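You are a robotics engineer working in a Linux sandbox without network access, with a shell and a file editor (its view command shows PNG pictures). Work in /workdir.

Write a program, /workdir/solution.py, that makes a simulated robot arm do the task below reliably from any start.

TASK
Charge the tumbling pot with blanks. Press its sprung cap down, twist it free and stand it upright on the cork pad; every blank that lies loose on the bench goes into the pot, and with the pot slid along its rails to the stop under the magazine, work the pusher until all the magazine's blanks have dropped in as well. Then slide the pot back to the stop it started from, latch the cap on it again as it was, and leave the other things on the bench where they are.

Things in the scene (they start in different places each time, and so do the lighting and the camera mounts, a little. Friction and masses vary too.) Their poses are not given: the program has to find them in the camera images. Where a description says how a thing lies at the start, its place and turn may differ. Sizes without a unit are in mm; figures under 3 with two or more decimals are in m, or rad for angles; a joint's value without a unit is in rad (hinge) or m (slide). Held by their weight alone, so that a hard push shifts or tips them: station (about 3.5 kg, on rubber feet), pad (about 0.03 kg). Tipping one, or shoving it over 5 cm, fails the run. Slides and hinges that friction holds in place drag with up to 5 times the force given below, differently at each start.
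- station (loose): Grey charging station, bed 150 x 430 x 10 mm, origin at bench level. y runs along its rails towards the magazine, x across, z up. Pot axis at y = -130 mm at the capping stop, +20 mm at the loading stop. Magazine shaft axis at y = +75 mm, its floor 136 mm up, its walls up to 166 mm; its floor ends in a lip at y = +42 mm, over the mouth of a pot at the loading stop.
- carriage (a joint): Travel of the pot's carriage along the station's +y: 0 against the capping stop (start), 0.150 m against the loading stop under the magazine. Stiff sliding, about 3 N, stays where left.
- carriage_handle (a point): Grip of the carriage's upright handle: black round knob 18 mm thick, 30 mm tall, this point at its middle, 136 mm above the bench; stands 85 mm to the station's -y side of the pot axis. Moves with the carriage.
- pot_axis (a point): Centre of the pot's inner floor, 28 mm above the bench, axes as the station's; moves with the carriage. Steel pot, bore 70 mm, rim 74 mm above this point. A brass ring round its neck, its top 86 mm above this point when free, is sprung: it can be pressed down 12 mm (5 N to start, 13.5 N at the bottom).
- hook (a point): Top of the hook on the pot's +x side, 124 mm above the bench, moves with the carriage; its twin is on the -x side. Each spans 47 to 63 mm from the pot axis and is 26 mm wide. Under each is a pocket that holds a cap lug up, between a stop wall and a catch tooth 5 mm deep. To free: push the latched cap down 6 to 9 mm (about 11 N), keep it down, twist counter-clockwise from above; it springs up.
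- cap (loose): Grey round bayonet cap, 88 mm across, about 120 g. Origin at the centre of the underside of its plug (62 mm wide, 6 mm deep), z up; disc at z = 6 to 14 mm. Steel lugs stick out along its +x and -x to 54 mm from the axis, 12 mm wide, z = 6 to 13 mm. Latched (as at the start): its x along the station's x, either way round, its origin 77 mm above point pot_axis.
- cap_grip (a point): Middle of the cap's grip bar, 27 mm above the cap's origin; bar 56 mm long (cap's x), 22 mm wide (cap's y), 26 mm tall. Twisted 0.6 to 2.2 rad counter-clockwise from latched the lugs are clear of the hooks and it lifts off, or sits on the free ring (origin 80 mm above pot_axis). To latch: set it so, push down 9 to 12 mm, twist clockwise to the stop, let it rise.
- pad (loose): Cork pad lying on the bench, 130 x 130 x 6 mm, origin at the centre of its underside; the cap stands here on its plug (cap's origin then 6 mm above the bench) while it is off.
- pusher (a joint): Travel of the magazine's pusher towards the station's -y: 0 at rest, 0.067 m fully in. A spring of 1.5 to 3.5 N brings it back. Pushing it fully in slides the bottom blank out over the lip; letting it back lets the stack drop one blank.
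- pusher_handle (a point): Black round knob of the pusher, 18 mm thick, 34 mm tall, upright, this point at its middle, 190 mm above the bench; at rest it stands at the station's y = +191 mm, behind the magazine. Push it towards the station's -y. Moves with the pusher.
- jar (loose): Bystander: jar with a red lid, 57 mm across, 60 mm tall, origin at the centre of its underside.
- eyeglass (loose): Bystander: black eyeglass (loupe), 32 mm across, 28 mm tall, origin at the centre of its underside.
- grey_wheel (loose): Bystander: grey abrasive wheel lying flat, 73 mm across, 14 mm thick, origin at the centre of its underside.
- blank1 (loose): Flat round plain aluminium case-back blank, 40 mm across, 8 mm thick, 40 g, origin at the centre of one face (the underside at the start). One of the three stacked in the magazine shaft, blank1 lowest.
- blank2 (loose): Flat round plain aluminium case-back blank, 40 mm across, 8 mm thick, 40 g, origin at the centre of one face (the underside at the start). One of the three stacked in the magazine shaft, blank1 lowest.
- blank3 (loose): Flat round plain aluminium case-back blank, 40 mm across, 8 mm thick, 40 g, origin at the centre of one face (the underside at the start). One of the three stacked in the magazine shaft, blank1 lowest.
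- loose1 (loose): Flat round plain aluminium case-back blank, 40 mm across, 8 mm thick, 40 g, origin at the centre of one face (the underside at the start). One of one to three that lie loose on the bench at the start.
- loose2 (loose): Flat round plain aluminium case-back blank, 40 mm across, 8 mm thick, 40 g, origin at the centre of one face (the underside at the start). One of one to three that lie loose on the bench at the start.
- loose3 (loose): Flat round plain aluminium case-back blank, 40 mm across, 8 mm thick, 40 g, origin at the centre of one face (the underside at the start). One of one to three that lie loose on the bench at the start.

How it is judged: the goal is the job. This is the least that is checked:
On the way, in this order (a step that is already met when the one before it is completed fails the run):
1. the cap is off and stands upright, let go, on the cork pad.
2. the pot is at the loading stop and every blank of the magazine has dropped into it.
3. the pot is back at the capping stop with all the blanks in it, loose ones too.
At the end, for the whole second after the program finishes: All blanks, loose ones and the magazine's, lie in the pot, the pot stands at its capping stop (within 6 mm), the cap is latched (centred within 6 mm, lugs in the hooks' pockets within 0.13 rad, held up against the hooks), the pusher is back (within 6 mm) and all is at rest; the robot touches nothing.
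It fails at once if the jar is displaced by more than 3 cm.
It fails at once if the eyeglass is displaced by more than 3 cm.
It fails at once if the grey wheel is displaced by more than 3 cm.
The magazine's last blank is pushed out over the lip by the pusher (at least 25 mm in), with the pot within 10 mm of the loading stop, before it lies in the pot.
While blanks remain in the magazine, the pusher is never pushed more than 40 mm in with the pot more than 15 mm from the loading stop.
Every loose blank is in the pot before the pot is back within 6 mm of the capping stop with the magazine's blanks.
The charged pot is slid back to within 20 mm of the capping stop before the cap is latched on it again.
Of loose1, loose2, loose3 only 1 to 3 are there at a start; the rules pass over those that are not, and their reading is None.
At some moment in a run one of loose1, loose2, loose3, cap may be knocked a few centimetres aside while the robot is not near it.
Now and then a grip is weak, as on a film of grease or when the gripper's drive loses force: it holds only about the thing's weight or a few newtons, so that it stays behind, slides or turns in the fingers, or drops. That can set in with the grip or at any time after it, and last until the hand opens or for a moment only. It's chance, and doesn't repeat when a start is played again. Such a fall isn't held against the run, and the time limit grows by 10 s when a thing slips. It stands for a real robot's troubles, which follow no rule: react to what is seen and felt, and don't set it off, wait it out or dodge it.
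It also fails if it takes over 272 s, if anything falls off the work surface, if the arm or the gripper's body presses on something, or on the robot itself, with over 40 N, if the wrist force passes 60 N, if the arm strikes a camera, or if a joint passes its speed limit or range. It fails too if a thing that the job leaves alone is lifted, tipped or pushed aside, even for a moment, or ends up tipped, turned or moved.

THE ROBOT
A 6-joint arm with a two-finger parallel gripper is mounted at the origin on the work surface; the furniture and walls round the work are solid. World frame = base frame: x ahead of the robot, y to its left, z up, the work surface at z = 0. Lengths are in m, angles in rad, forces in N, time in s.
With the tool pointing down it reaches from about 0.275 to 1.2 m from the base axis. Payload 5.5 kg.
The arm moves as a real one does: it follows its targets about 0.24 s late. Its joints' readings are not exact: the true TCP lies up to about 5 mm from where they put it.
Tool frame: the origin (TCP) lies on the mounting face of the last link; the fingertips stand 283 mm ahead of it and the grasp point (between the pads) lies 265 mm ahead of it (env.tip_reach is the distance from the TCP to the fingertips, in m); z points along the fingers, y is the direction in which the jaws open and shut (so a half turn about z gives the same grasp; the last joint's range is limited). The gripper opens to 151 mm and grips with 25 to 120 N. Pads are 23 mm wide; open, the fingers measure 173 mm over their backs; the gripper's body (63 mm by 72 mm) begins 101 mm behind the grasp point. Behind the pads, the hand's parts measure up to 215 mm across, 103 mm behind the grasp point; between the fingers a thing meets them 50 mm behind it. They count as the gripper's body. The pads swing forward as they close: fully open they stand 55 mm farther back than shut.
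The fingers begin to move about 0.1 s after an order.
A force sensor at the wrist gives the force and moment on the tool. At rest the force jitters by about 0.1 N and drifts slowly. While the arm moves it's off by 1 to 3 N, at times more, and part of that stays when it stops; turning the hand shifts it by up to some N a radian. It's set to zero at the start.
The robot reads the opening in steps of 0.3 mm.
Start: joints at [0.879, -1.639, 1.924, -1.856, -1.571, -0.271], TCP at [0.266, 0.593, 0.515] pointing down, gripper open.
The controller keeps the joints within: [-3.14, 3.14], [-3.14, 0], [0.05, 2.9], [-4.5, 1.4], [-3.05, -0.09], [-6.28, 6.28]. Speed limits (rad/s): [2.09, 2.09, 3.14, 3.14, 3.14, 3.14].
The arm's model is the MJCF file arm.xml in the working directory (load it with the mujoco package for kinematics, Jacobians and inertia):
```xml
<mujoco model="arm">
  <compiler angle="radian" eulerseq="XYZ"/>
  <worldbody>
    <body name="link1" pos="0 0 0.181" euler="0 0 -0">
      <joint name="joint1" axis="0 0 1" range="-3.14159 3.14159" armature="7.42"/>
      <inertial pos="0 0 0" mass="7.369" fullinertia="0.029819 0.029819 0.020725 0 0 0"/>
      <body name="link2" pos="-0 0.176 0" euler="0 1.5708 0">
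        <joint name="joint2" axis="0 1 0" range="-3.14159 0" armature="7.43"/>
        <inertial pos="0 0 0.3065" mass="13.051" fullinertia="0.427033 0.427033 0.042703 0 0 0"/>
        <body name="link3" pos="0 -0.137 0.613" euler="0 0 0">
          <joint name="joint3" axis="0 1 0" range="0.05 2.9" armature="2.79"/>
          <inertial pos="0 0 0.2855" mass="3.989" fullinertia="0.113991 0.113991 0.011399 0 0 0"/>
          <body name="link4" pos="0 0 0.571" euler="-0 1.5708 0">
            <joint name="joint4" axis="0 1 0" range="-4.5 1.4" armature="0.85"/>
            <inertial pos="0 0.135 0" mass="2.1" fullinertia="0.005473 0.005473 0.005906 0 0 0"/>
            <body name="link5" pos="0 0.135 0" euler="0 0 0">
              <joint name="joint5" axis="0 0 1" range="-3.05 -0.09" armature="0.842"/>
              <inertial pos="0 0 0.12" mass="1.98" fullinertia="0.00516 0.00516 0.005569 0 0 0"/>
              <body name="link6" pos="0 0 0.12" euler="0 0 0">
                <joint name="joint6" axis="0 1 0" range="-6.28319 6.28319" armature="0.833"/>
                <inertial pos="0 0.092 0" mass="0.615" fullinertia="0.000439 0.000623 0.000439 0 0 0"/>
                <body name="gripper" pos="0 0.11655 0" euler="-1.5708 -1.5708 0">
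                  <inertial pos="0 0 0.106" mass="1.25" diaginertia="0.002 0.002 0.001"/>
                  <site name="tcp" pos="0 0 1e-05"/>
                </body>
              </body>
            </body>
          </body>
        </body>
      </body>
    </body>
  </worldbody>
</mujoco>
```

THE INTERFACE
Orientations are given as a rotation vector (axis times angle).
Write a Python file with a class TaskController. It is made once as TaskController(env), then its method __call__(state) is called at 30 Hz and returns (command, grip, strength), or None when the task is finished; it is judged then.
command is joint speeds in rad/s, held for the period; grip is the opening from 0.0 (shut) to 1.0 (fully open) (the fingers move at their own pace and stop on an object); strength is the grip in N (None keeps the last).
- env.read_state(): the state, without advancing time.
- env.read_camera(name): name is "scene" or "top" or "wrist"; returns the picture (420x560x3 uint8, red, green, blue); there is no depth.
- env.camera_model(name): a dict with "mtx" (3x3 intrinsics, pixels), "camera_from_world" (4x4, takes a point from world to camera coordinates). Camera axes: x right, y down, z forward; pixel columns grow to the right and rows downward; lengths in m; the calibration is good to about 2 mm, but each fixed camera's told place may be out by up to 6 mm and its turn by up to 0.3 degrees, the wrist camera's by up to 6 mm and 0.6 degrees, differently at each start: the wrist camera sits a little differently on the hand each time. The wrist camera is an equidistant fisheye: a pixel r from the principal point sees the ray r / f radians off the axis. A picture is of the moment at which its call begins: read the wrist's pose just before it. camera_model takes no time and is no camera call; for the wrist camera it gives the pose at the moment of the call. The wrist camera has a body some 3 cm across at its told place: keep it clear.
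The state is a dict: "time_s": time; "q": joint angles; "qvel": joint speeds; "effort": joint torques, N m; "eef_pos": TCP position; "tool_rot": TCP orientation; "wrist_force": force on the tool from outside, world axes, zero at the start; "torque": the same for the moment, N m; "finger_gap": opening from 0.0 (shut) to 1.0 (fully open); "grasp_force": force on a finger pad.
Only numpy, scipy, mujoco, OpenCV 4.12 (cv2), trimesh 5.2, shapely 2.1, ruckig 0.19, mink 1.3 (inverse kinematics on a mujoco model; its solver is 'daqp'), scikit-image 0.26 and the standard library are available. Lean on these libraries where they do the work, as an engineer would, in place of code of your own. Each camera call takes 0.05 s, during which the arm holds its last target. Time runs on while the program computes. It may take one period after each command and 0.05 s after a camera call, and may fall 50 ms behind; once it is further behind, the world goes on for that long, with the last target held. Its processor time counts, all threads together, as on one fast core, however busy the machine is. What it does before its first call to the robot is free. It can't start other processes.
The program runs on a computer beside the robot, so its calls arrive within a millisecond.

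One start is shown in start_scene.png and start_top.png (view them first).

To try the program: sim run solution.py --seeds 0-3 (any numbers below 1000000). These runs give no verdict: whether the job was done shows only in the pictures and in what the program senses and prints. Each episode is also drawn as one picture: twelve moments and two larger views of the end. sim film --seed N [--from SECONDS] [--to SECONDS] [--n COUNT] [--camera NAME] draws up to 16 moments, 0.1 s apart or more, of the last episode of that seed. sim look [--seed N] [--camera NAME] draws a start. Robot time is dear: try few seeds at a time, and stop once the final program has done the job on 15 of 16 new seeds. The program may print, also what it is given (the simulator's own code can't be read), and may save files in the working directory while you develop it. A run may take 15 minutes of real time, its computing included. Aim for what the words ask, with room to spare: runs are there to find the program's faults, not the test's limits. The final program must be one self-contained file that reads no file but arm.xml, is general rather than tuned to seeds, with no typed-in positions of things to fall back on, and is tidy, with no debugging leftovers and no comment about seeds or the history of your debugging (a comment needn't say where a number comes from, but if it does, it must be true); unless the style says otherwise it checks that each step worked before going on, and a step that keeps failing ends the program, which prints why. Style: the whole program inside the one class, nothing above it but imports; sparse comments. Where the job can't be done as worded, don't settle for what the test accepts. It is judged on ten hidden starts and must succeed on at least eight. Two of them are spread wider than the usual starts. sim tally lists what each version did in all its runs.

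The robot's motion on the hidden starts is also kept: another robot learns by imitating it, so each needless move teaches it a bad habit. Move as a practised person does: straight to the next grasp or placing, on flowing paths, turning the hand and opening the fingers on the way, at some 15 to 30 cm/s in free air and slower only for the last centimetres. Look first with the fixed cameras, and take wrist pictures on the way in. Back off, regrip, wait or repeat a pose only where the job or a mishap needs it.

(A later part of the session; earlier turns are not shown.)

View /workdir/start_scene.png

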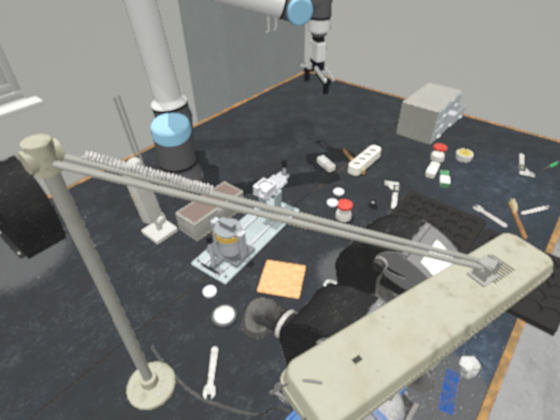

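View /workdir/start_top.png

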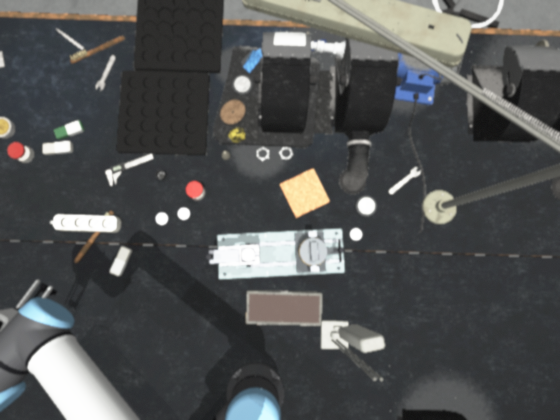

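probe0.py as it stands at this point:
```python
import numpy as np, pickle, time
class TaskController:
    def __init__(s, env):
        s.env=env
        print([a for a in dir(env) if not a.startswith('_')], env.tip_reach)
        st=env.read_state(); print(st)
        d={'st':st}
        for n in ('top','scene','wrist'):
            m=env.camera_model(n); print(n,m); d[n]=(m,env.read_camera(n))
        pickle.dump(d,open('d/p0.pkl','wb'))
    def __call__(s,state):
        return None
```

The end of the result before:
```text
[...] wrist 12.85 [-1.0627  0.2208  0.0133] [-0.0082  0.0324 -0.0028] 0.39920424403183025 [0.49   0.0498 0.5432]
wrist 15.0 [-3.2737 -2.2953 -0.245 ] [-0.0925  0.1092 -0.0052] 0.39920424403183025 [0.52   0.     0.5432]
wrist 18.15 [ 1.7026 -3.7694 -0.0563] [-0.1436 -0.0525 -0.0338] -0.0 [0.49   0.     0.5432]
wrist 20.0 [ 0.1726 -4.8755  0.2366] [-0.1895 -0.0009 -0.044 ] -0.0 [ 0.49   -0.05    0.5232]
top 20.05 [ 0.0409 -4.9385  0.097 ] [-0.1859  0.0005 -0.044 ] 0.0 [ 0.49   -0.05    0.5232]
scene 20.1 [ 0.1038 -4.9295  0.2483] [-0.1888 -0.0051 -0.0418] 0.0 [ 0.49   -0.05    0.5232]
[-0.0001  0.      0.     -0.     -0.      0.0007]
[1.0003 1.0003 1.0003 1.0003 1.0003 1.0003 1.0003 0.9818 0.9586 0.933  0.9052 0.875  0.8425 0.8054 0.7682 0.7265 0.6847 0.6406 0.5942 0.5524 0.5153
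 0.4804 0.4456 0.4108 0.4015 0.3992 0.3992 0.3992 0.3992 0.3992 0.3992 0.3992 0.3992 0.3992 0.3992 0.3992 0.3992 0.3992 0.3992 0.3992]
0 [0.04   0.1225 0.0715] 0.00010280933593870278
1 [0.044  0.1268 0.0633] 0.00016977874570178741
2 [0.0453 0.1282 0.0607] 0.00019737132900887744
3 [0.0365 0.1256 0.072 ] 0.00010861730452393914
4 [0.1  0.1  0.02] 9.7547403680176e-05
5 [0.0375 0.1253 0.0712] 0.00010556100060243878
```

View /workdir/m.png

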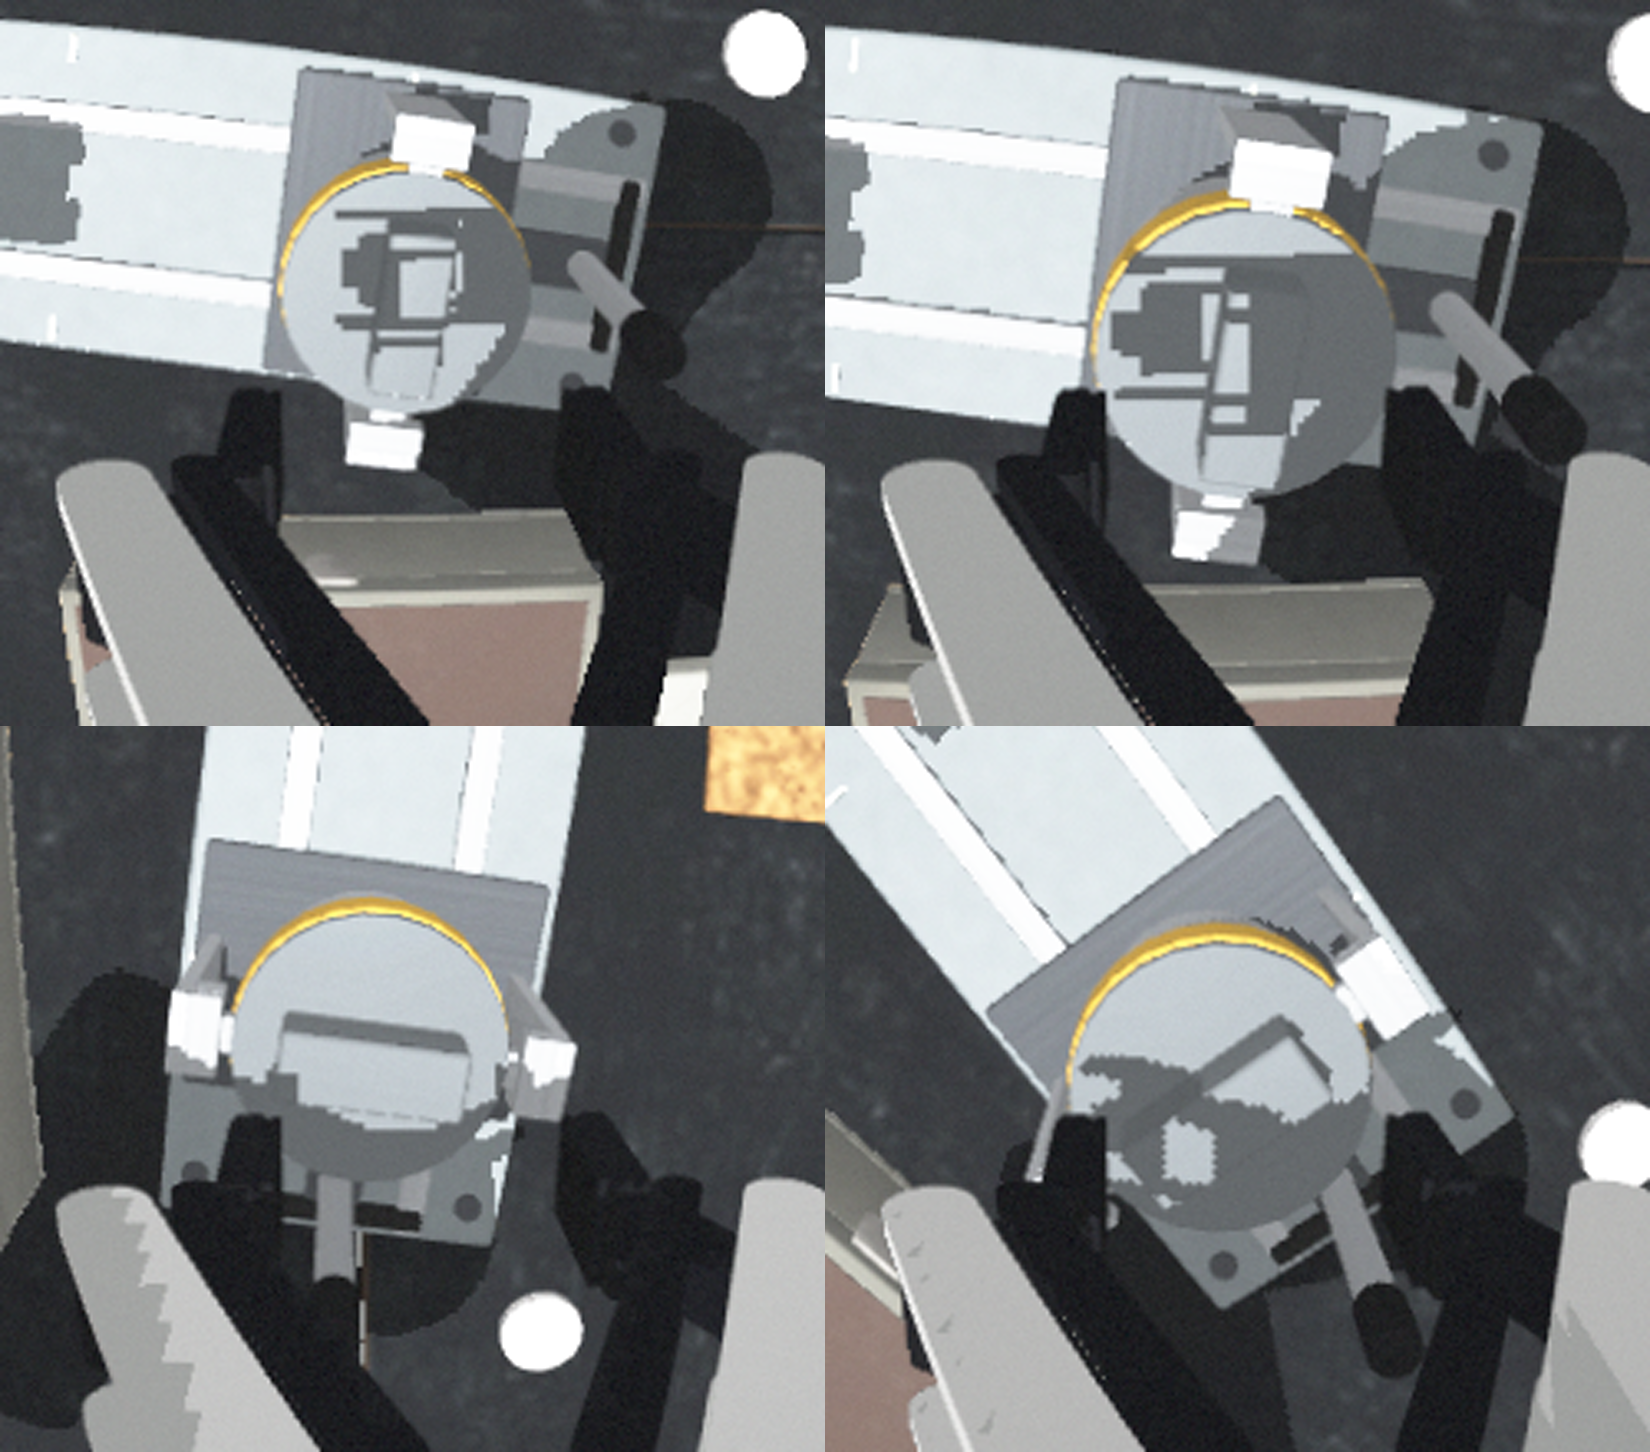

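```bash
cd /workdir; cat > probe0.py <<'E'
import numpy as np, pickle, os
class TaskController:
    def __init__(s, env):
        st=env.read_state()
        d={'st':st}
        for n in ('wrist','top','scene'):
            m=env.camera_model(n); d[n]=(m,env.read_camera(n))
        pickle.dump(d,open('d/s_%d.pkl'%int(d['top'][0]['mtx'][0,2]*1e5),'wb'))
    def __call__(s,state):
        return None
E
sim run probe0.py --seeds 0-23 | tail -3
cat > a2.py <<'E'
import pickle,numpy as np,cv2,glob,os
from scipy.spatial.transform import Rotation as R
np.set_printoptions(precision=2,suppress=True,linewidth=150)
ims=[]
for f in sorted(glob.glob('d/s_*.pkl'),key=os.path.getmtime):
    d=pickle.load(open(f,'rb'))
    st=d['st'];T=np.eye(4);T[:3,:3]=R.from_rotvec(st['tool_rot']).as_matrix();T[:3,3]=st['eef_pos']
    X=np.linalg.inv(T)@np.linalg.inv(d['wrist'][0]['camera_from_world']);K=d['wrist'][0]['mtx']
    print(f,X[:3,3]*1e3,R.from_matrix(X[:3,:3]).as_euler('ZXY',degrees=True),K[0,0].round(1),K[:2,2],st['finger_gap'],np.linalg.inv(d['top'][0]['camera_from_world'])[:3,3]*1e3)
    ims.append(d['wrist'][1][220:,:,::-1])
cv2.imwrite('m.png',np.vstack([np.hstack(ims[i:i+3]) for i in range(0,24,3)]))
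E
python a2.py
```

View /workdir/m.png

```text
seed 23: ran (1.45 s)
  peaks (forces smoothed over 0.04 s; joint_speed as a share of its limit): {'wrist_N': 0.03, 'joint_speed': 0.0}
24 run
d/s_27052550.pkl [ 89.46 -15.98  60.26] [ 90.05 -18.9   -0.04] 325.2 [272.94 209.78] 1.0003315649867375 [ 422.94   -7.26 1463.23]
Traceback (most recent call last):
  File "/workdir/a2.py", line 11, in <module>
    cv2.imwrite('m.png',np.vstack([np.hstack(ims[i:i+3]) for i in range(0,24,3)]))
                                   ~~~~~~~~~^^^^^^^^^^^^
ValueError: need at least one array to concatenate
```

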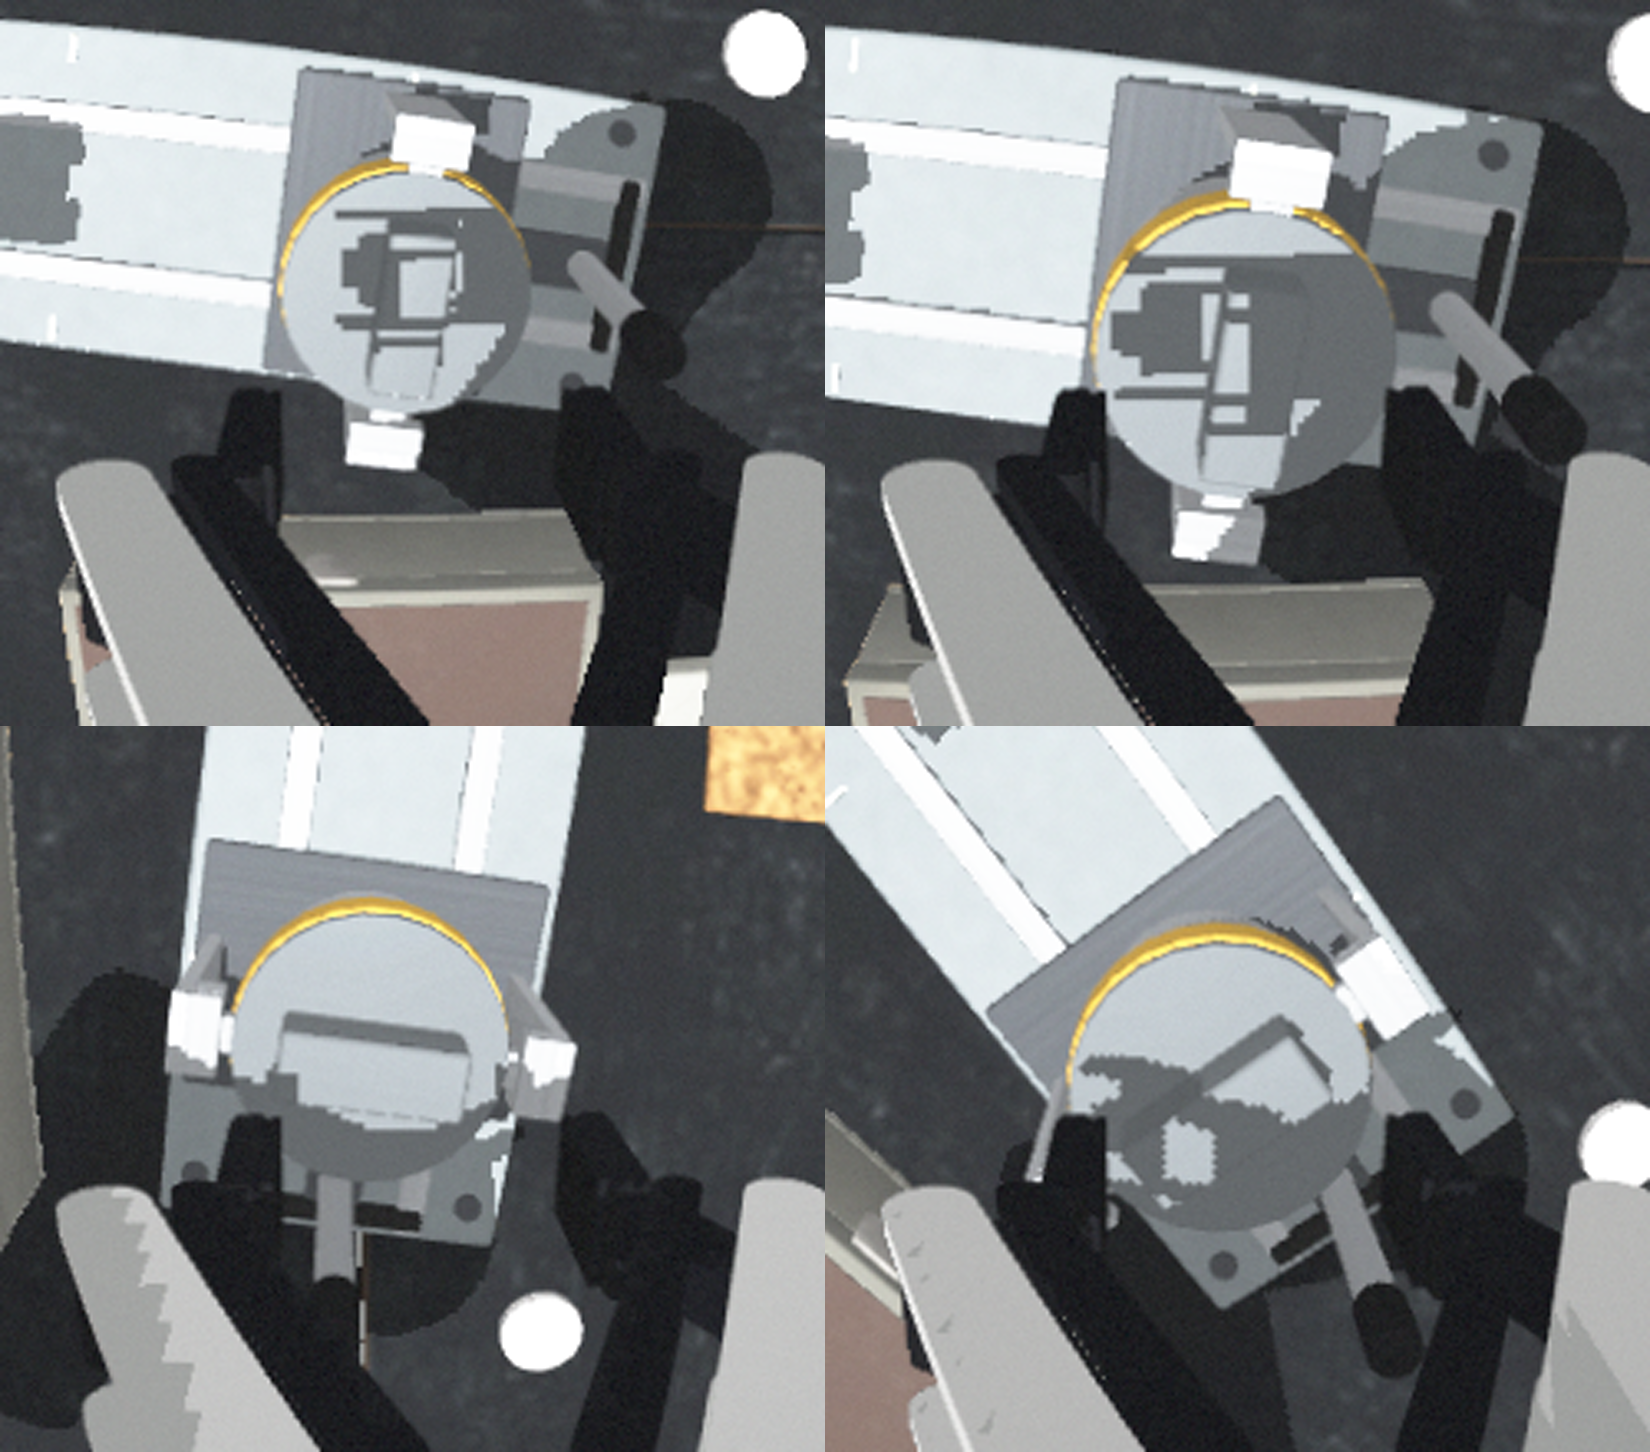

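```bash
cd /workdir; time (for s in $(seq 0 39); do p=$(sim look --seed $s --camera wrist | cut -d' ' -f2); mv $p looks/wrist_$s.png; done; for s in $(seq 28 127); do p=$(sim look --seed $s --camera top | cut -d' ' -f2); mv $p looks/top_$s.png; done )
python -c "
import cv2,numpy as np
ims=[cv2.imread(f'looks/wrist_{i}.png')[220:] for i in range(24)]
cv2.imwrite('m.png',np.vstack([np.hstack(ims[i:i+3]) for i in range(0,24,3)]))
im=[cv2.imread(f'looks/top_{i}.png')[140:320,110:420] for i in range(28,128)]
cv2.imwrite('m2.png',np.vstack([np.hstack(im[i:i+5]) for i in range(0,50,5)]))
cv2.imwrite('m3.png',np.vstack([np.hstack(im[i:i+5]) for i in range(50,100,5)]))
"
```

View /workdir/m.png

View /workdir/m2.png

View /workdir/m3.png

```text

real	6m38.069s
user	0m5.664s
sys	0m1.446s
```

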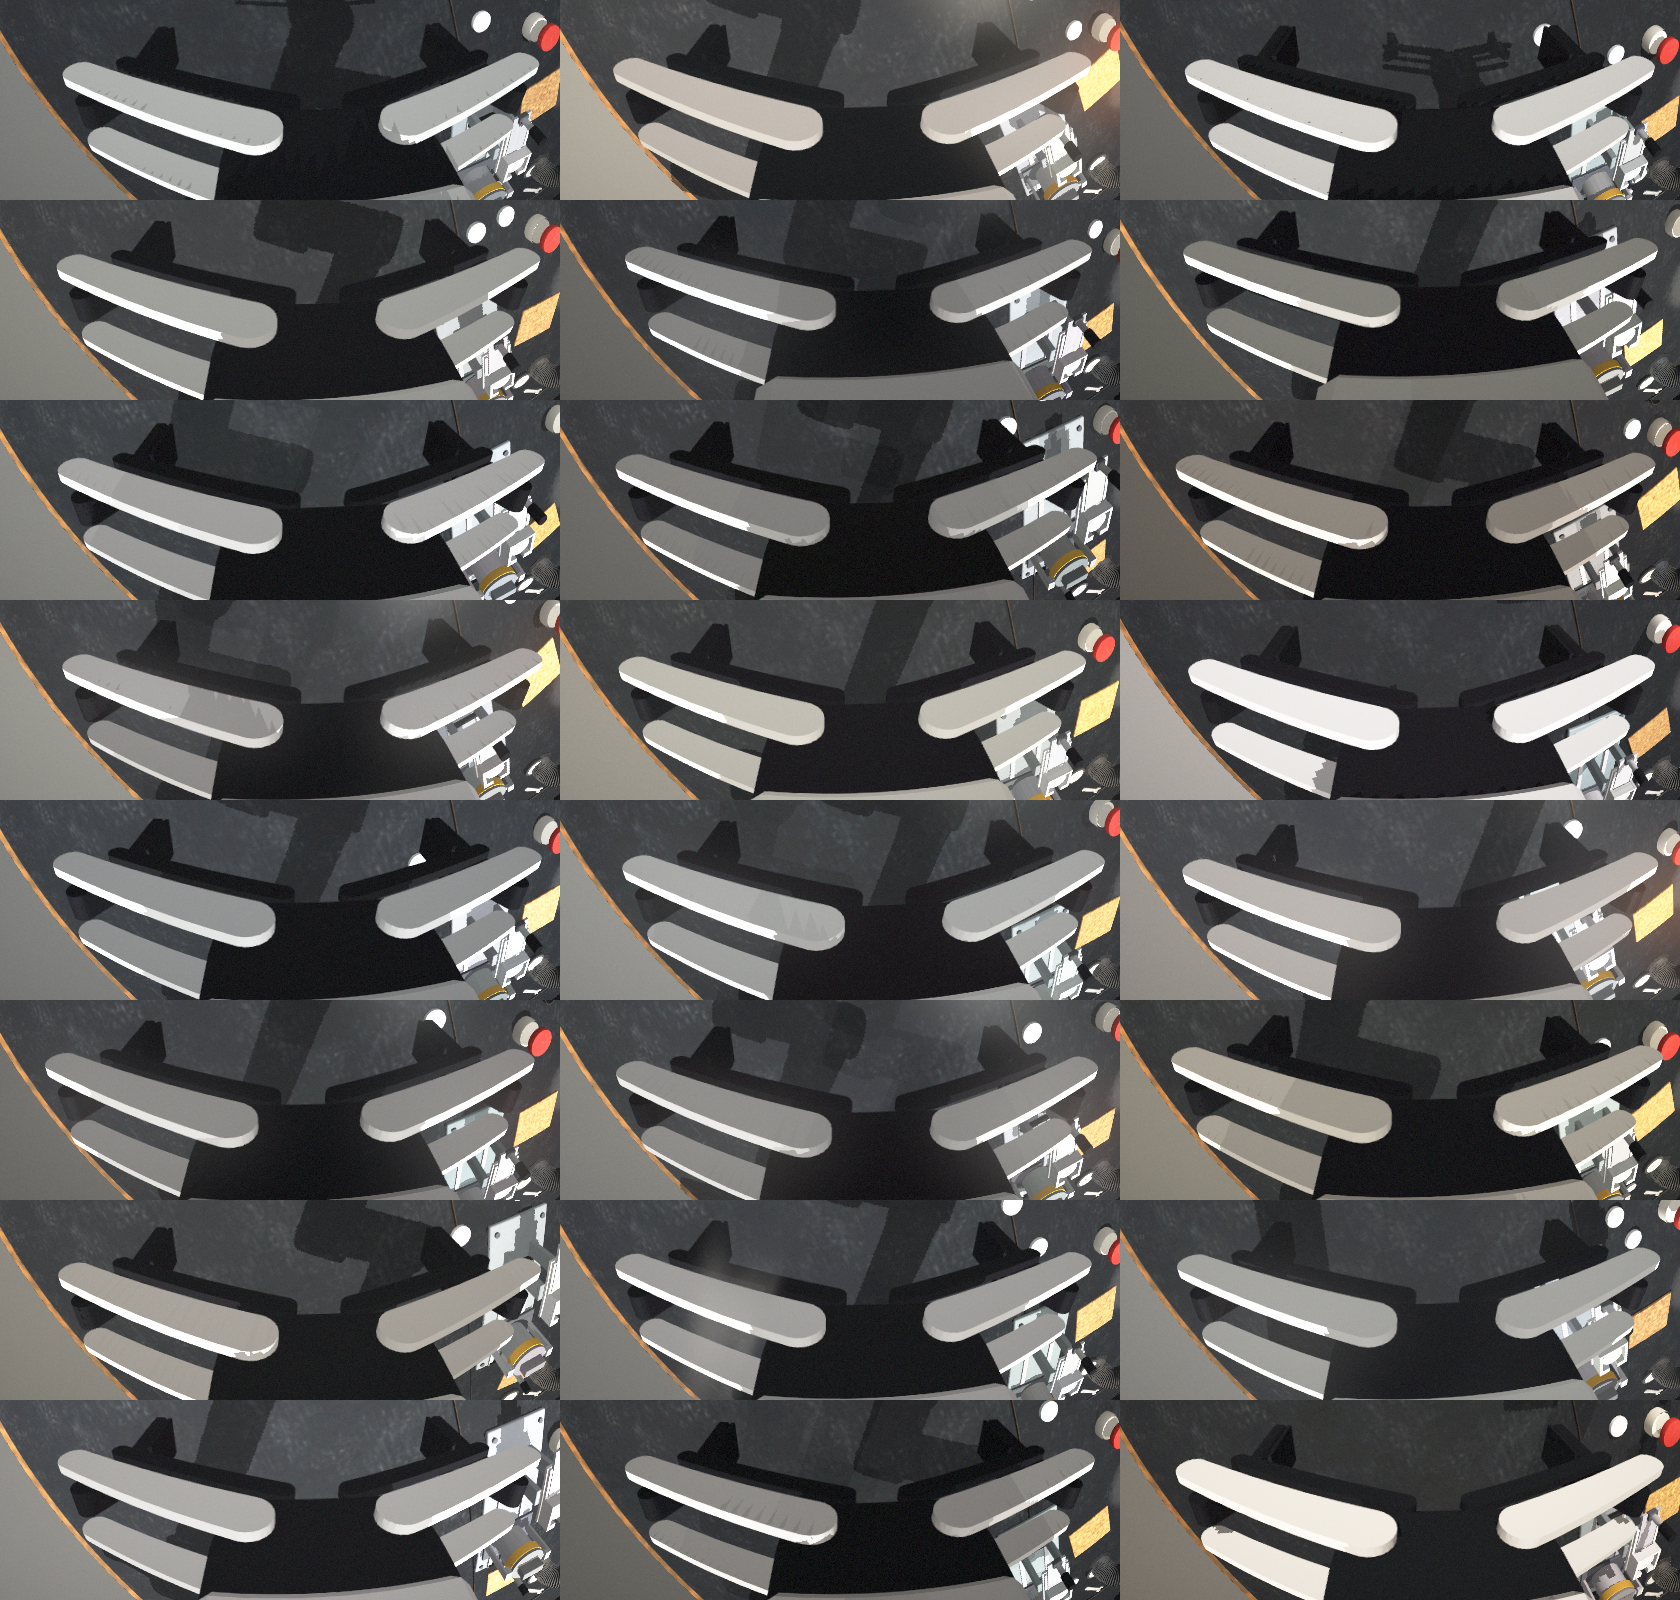

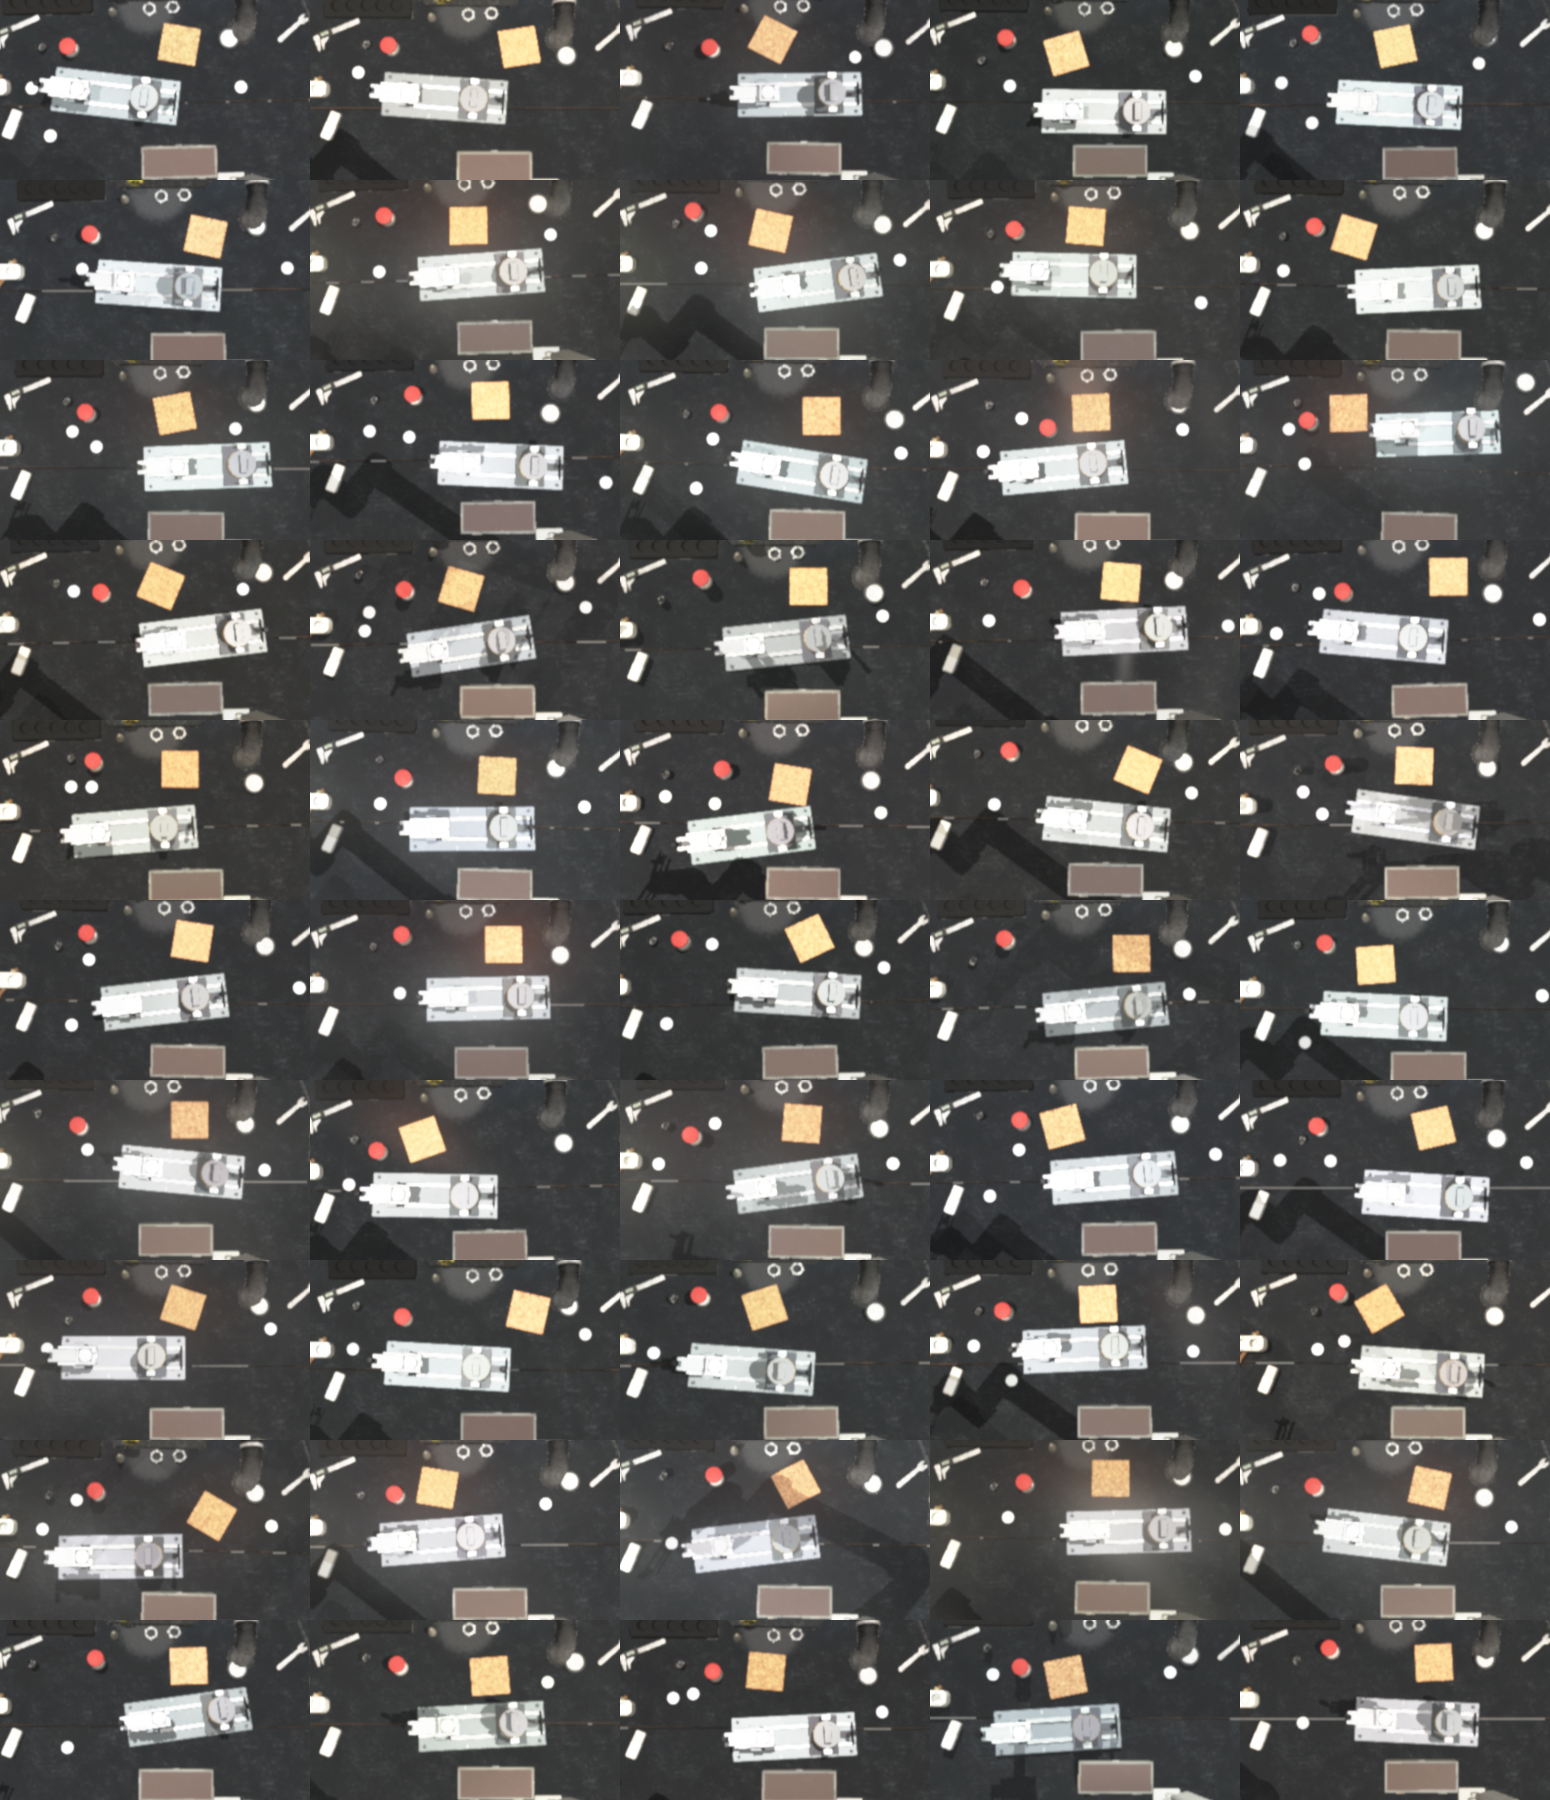

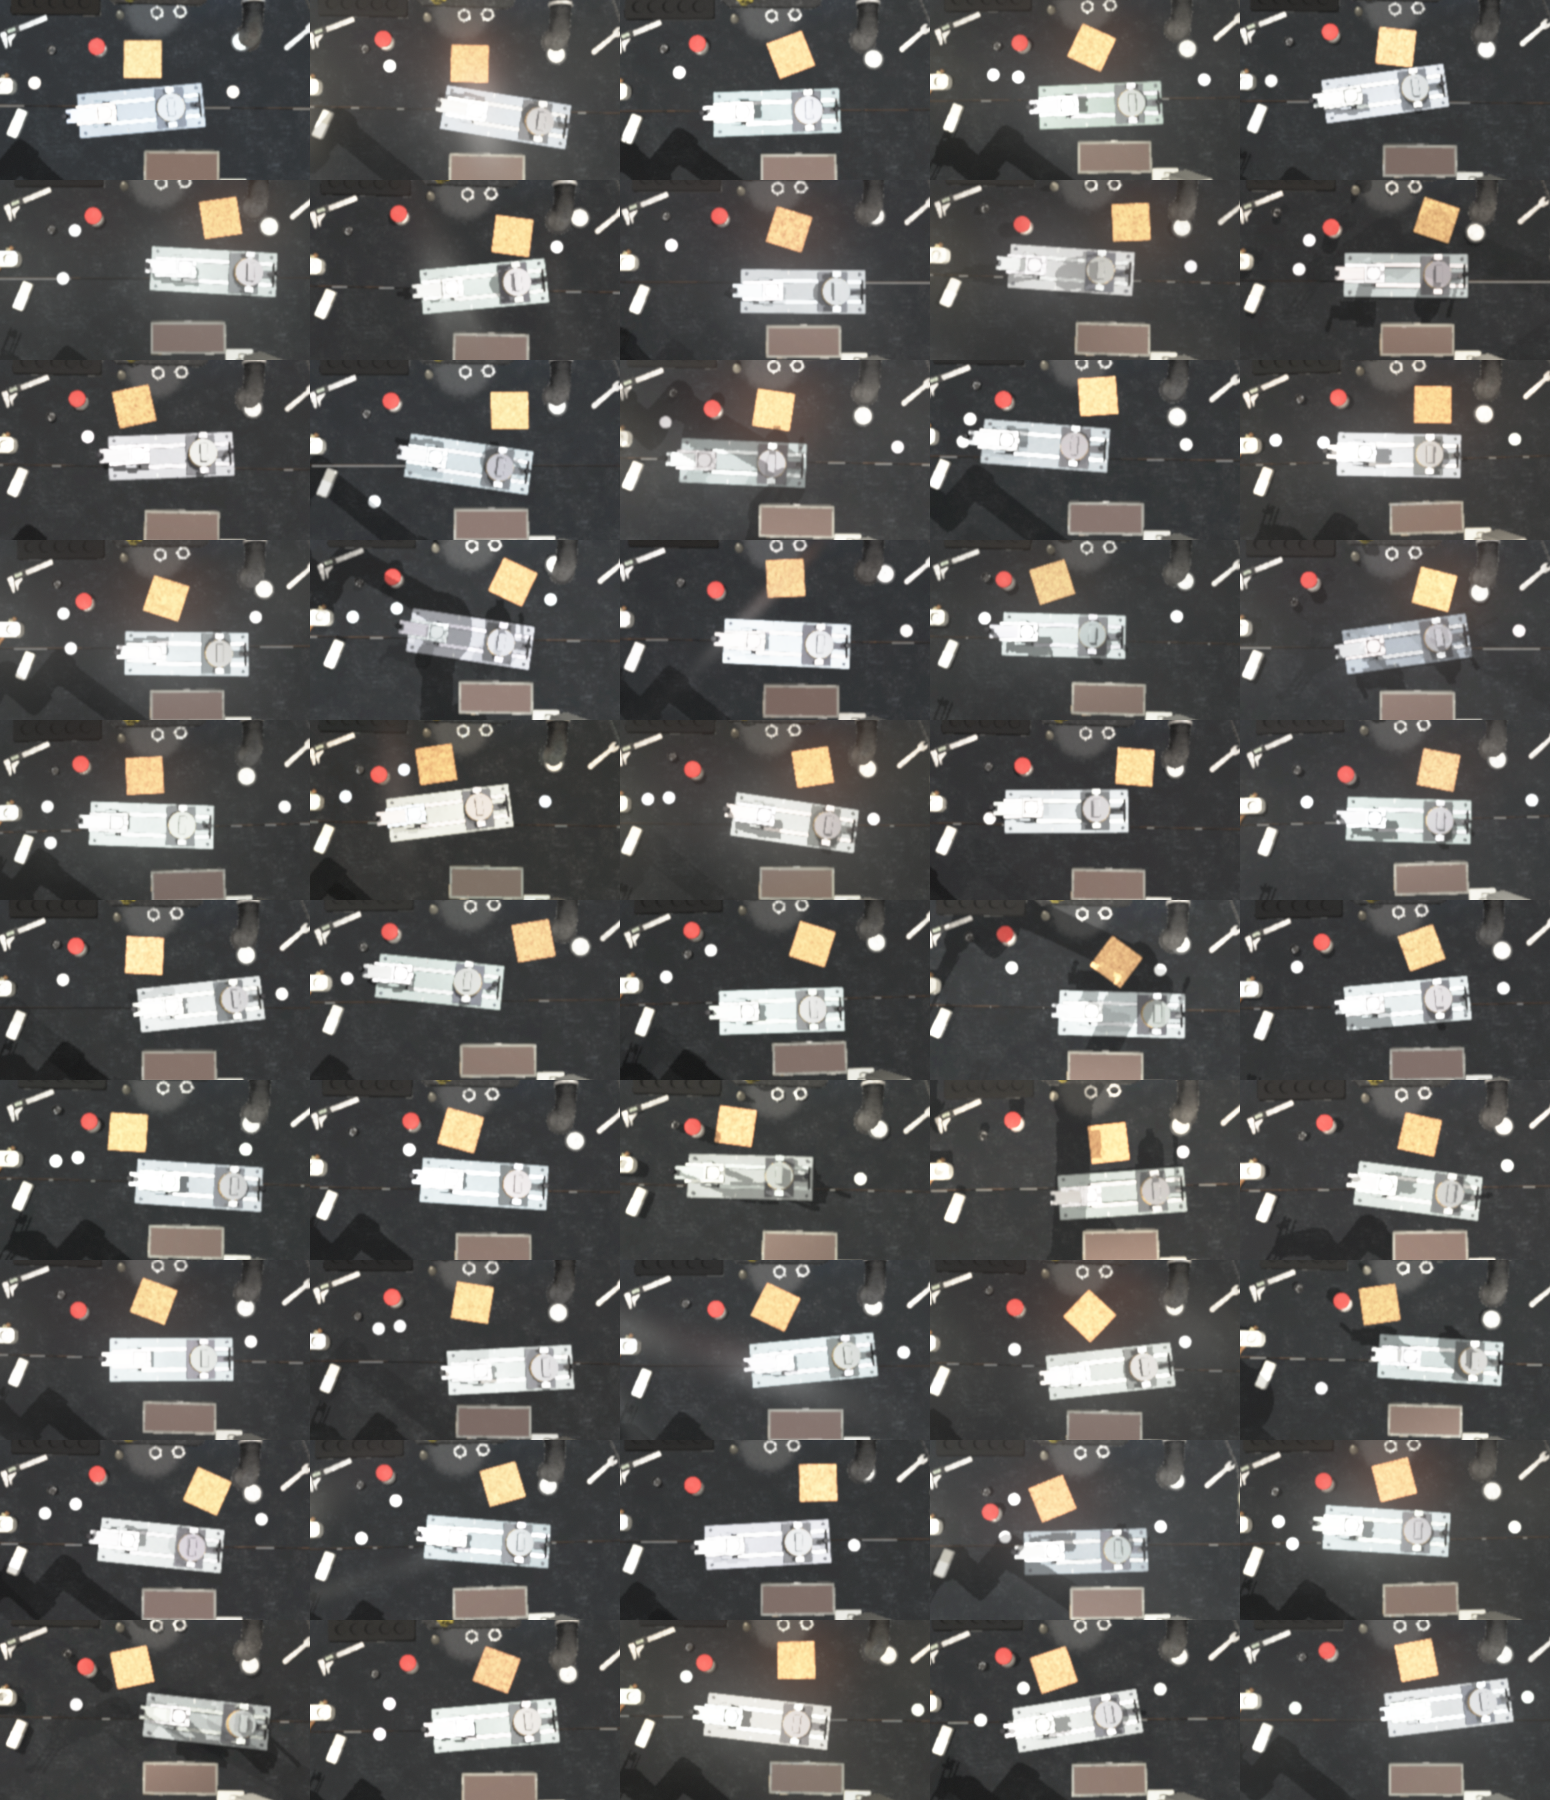

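```bash
cd /workdir; cat > lib.py <<'E'
import pickle,numpy as np,cv2,mujoco
from scipy.spatial.transform import Rotation as R
from scipy.optimize import least_squares
np.set_printoptions(precision=2,suppress=True,linewidth=170)
M=mujoco.MjModel.from_xml_path('arm.xml');D=mujoco.MjData(M)
def fk(q):
    D.qpos[:]=q;mujoco.mj_kinematics(M,D);T=np.eye(4);T[:3,:3]=D.site_xmat[0].reshape(3,3);T[:3,3]=D.site_xpos[0];return T
def se3(v):
    T=np.eye(4);T[:3,:3]=R.from_rotvec(v[3:6]).as_matrix();T[:3,3]=v[:3];return T
d0=pickle.load(open('d/p0.pkl','rb'));K=d0['wrist'][0]['mtx'];X0=np.linalg.inv(fk(d0['st']['q']))@np.linalg.inv(d0['wrist'][0]['camera_from_world'])
K0=np.array([K[0,0],K[0,2],K[1,2]])
def proj(C,P,k=K0):
    c=(P-C[:3,3])@C[:3,:3];r=np.hypot(c[...,0],c[...,1]);return c[...,:2]*(k[0]*np.arctan2(r,c[...,2])/r)[...,None]+k[1:3]
def ray(C,p,k=K0):
    u=(np.array(p,float)-k[1:3])/k[0];r=np.linalg.norm(u,axis=-1,keepdims=True);return np.concatenate([u*np.sin(r)/r,np.cos(r)],-1)@C[:3,:3].T
def hit(C,p,z,k=K0):
    d=ray(C,p,k);return C[:3,3]+d*((z-C[2,3])/d[...,2])[...,None]
def samp(im,p): return cv2.remap(im,p[...,0].astype('f4'),p[...,1].astype('f4'),cv2.INTER_LINEAR)
E
cat > ba.py <<'E'
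from lib import *
log,pics=pickle.load(open('d/p1.pkl','rb'))
W=[p for p in pics if p[0]=='wrist']
print(np.abs(fk(W[3][1]['q'])@X0-np.linalg.inv(W[3][2]['camera_from_world'])).max())
C=fk(W[2][1]['q'])@X0
# (point, radius, polarity)
L=[(hit(C,(199,102),.01),.005,-1),(hit(C,(446,147),.01),.005,-1),(hit(C,(484,123),.008),.02,1),(hit(C,(105,142),.008),.02,1),(hit(C,(69,150),.008),.02,1)]
a,b=L[0][0],L[1][0];u=(a-b)/np.linalg.norm(a-b);n=np.array([-u[1],u[0],0]);print(a,b,np.linalg.norm(a-b))
L+=[(a+n*.12,.005,-1),(b+n*.12,.005,-1)]
obs=[];tiles=[]
for i,w in enumerate(W):
    C=fk(w[1]['q'])@X0;g=w[3].astype('f4').mean(2);row=[]
    for j,(P,r,pol) in enumerate(L):
        s=np.linspace(-1,1,81)*(r+.012);G=P+np.stack(list(np.meshgrid(s,s))+[np.zeros((81,81))],-1);im=samp(g,proj(C,G));t=cv2.cvtColor(im.astype('u1'),8)
        rp=r/(s[1]-s[0]);best=None
        for th in range(40,230,6):
            nn,lab,stt,cen=cv2.connectedComponentsWithStats((im*pol>th*pol).astype('u1'))
            for k in range(1,nn):
                x,y,ww,hh,A=stt[k]
                if x>0 and y>0 and x+ww<81 and y+hh<81 and abs(ww/hh-1)<.2 and .7<A/ww/hh<.85:
                    e=abs(A/np.pi/rp**2-1)
                    if e<.2 and (best is None or e<best[0]):best=(e,cen[k])
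        if best:
            c=best[1];Q=P+np.r_[np.interp(c,np.arange(81),s),0];obs.append((i,j,proj(C,Q)));cv2.circle(t,tuple(c.round().astype(int).tolist()),2,(0,0,255),-1)
        row.append(t)
    tiles.append(np.vstack(row))
cv2.imwrite('m.png',np.hstack(tiles));pickle.dump((L,obs),open('d/obs.pkl','wb'))
I=np.array([o[0] for o in obs]);J=np.array([o[1] for o in obs]);U=np.array([o[2] for o in obs]);P0=np.array([l[0] for l in L])
for sk,sq in((1e-3,1e-3),(1e-3,3),(5,1e-3),(5,3)):
    def f(x):
        Cs=[fk(w[1]['q']+x[9:15]*1e-3)@se3(x[:6]*1e-3)@X0 if 0 else fk(w[1]['q']+x[9:15]*1e-3)@np.block([[R.from_rotvec(x[3:6]*1e-3).as_matrix()@X0[:3,:3],(X0[:3,3]+x[:3]*1e-3)[:,None]],[np.eye(4)[3:]]]) for w in W]
        P=P0+np.c_[x[15:-1].reshape(-1,2),np.full(len(L),x[-1])]*1e-3
        return np.r_[np.ravel([proj(Cs[i],P[j],K0+x[6:9])-u for i,j,u in zip(I,J,U)])/.3,x[:3]/3,x[3:6]/6,x[6:9]/sk,x[9:15]/sq,x[-1]/2]
    r=least_squares(f,np.zeros(16+2*len(L)),loss='soft_l1');x=r.x;print(x[:6],x[6:9],x[9:15],x[-1],'med',np.median(np.abs(r.fun[:2*len(obs)]))*.3,r.cost)
    print('  sd',np.sqrt(np.diag(np.linalg.inv(r.jac.T@r.jac)))[:15])
P=P0+np.c_[x[15:-1].reshape(-1,2),np.full(len(L),x[-1])]*1e-3;print(P*1e3,np.linalg.norm(P[0]-P[1])*1e3,np.linalg.norm(P[0]-P[5])*1e3)
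E
python ba.py
```

View /workdir/m.png

```text
1.3338371034177232e-05
[0.58 0.17 0.01] [ 0.52 -0.21  0.01] 0.3897017707464115
[ 1.86 -1.17 -0.59 -8.05  1.86 12.65] [-0. -0. -0.] [-0.  0.  0.  0.  0.  0.] -0.25928364553724426 med 0.10162786487072852 16.169346329781803
Traceback (most recent call last):
  File "/workdir/ba.py", line 35, in <module>
    print('  sd',np.sqrt(np.diag(np.linalg.inv(r.jac.T@r.jac)))[:15])
                                 ~~~~~~~~~~~~~^^^^^^^^^^^^^^^
numpy.linalg.LinAlgError: Singular matrix
```

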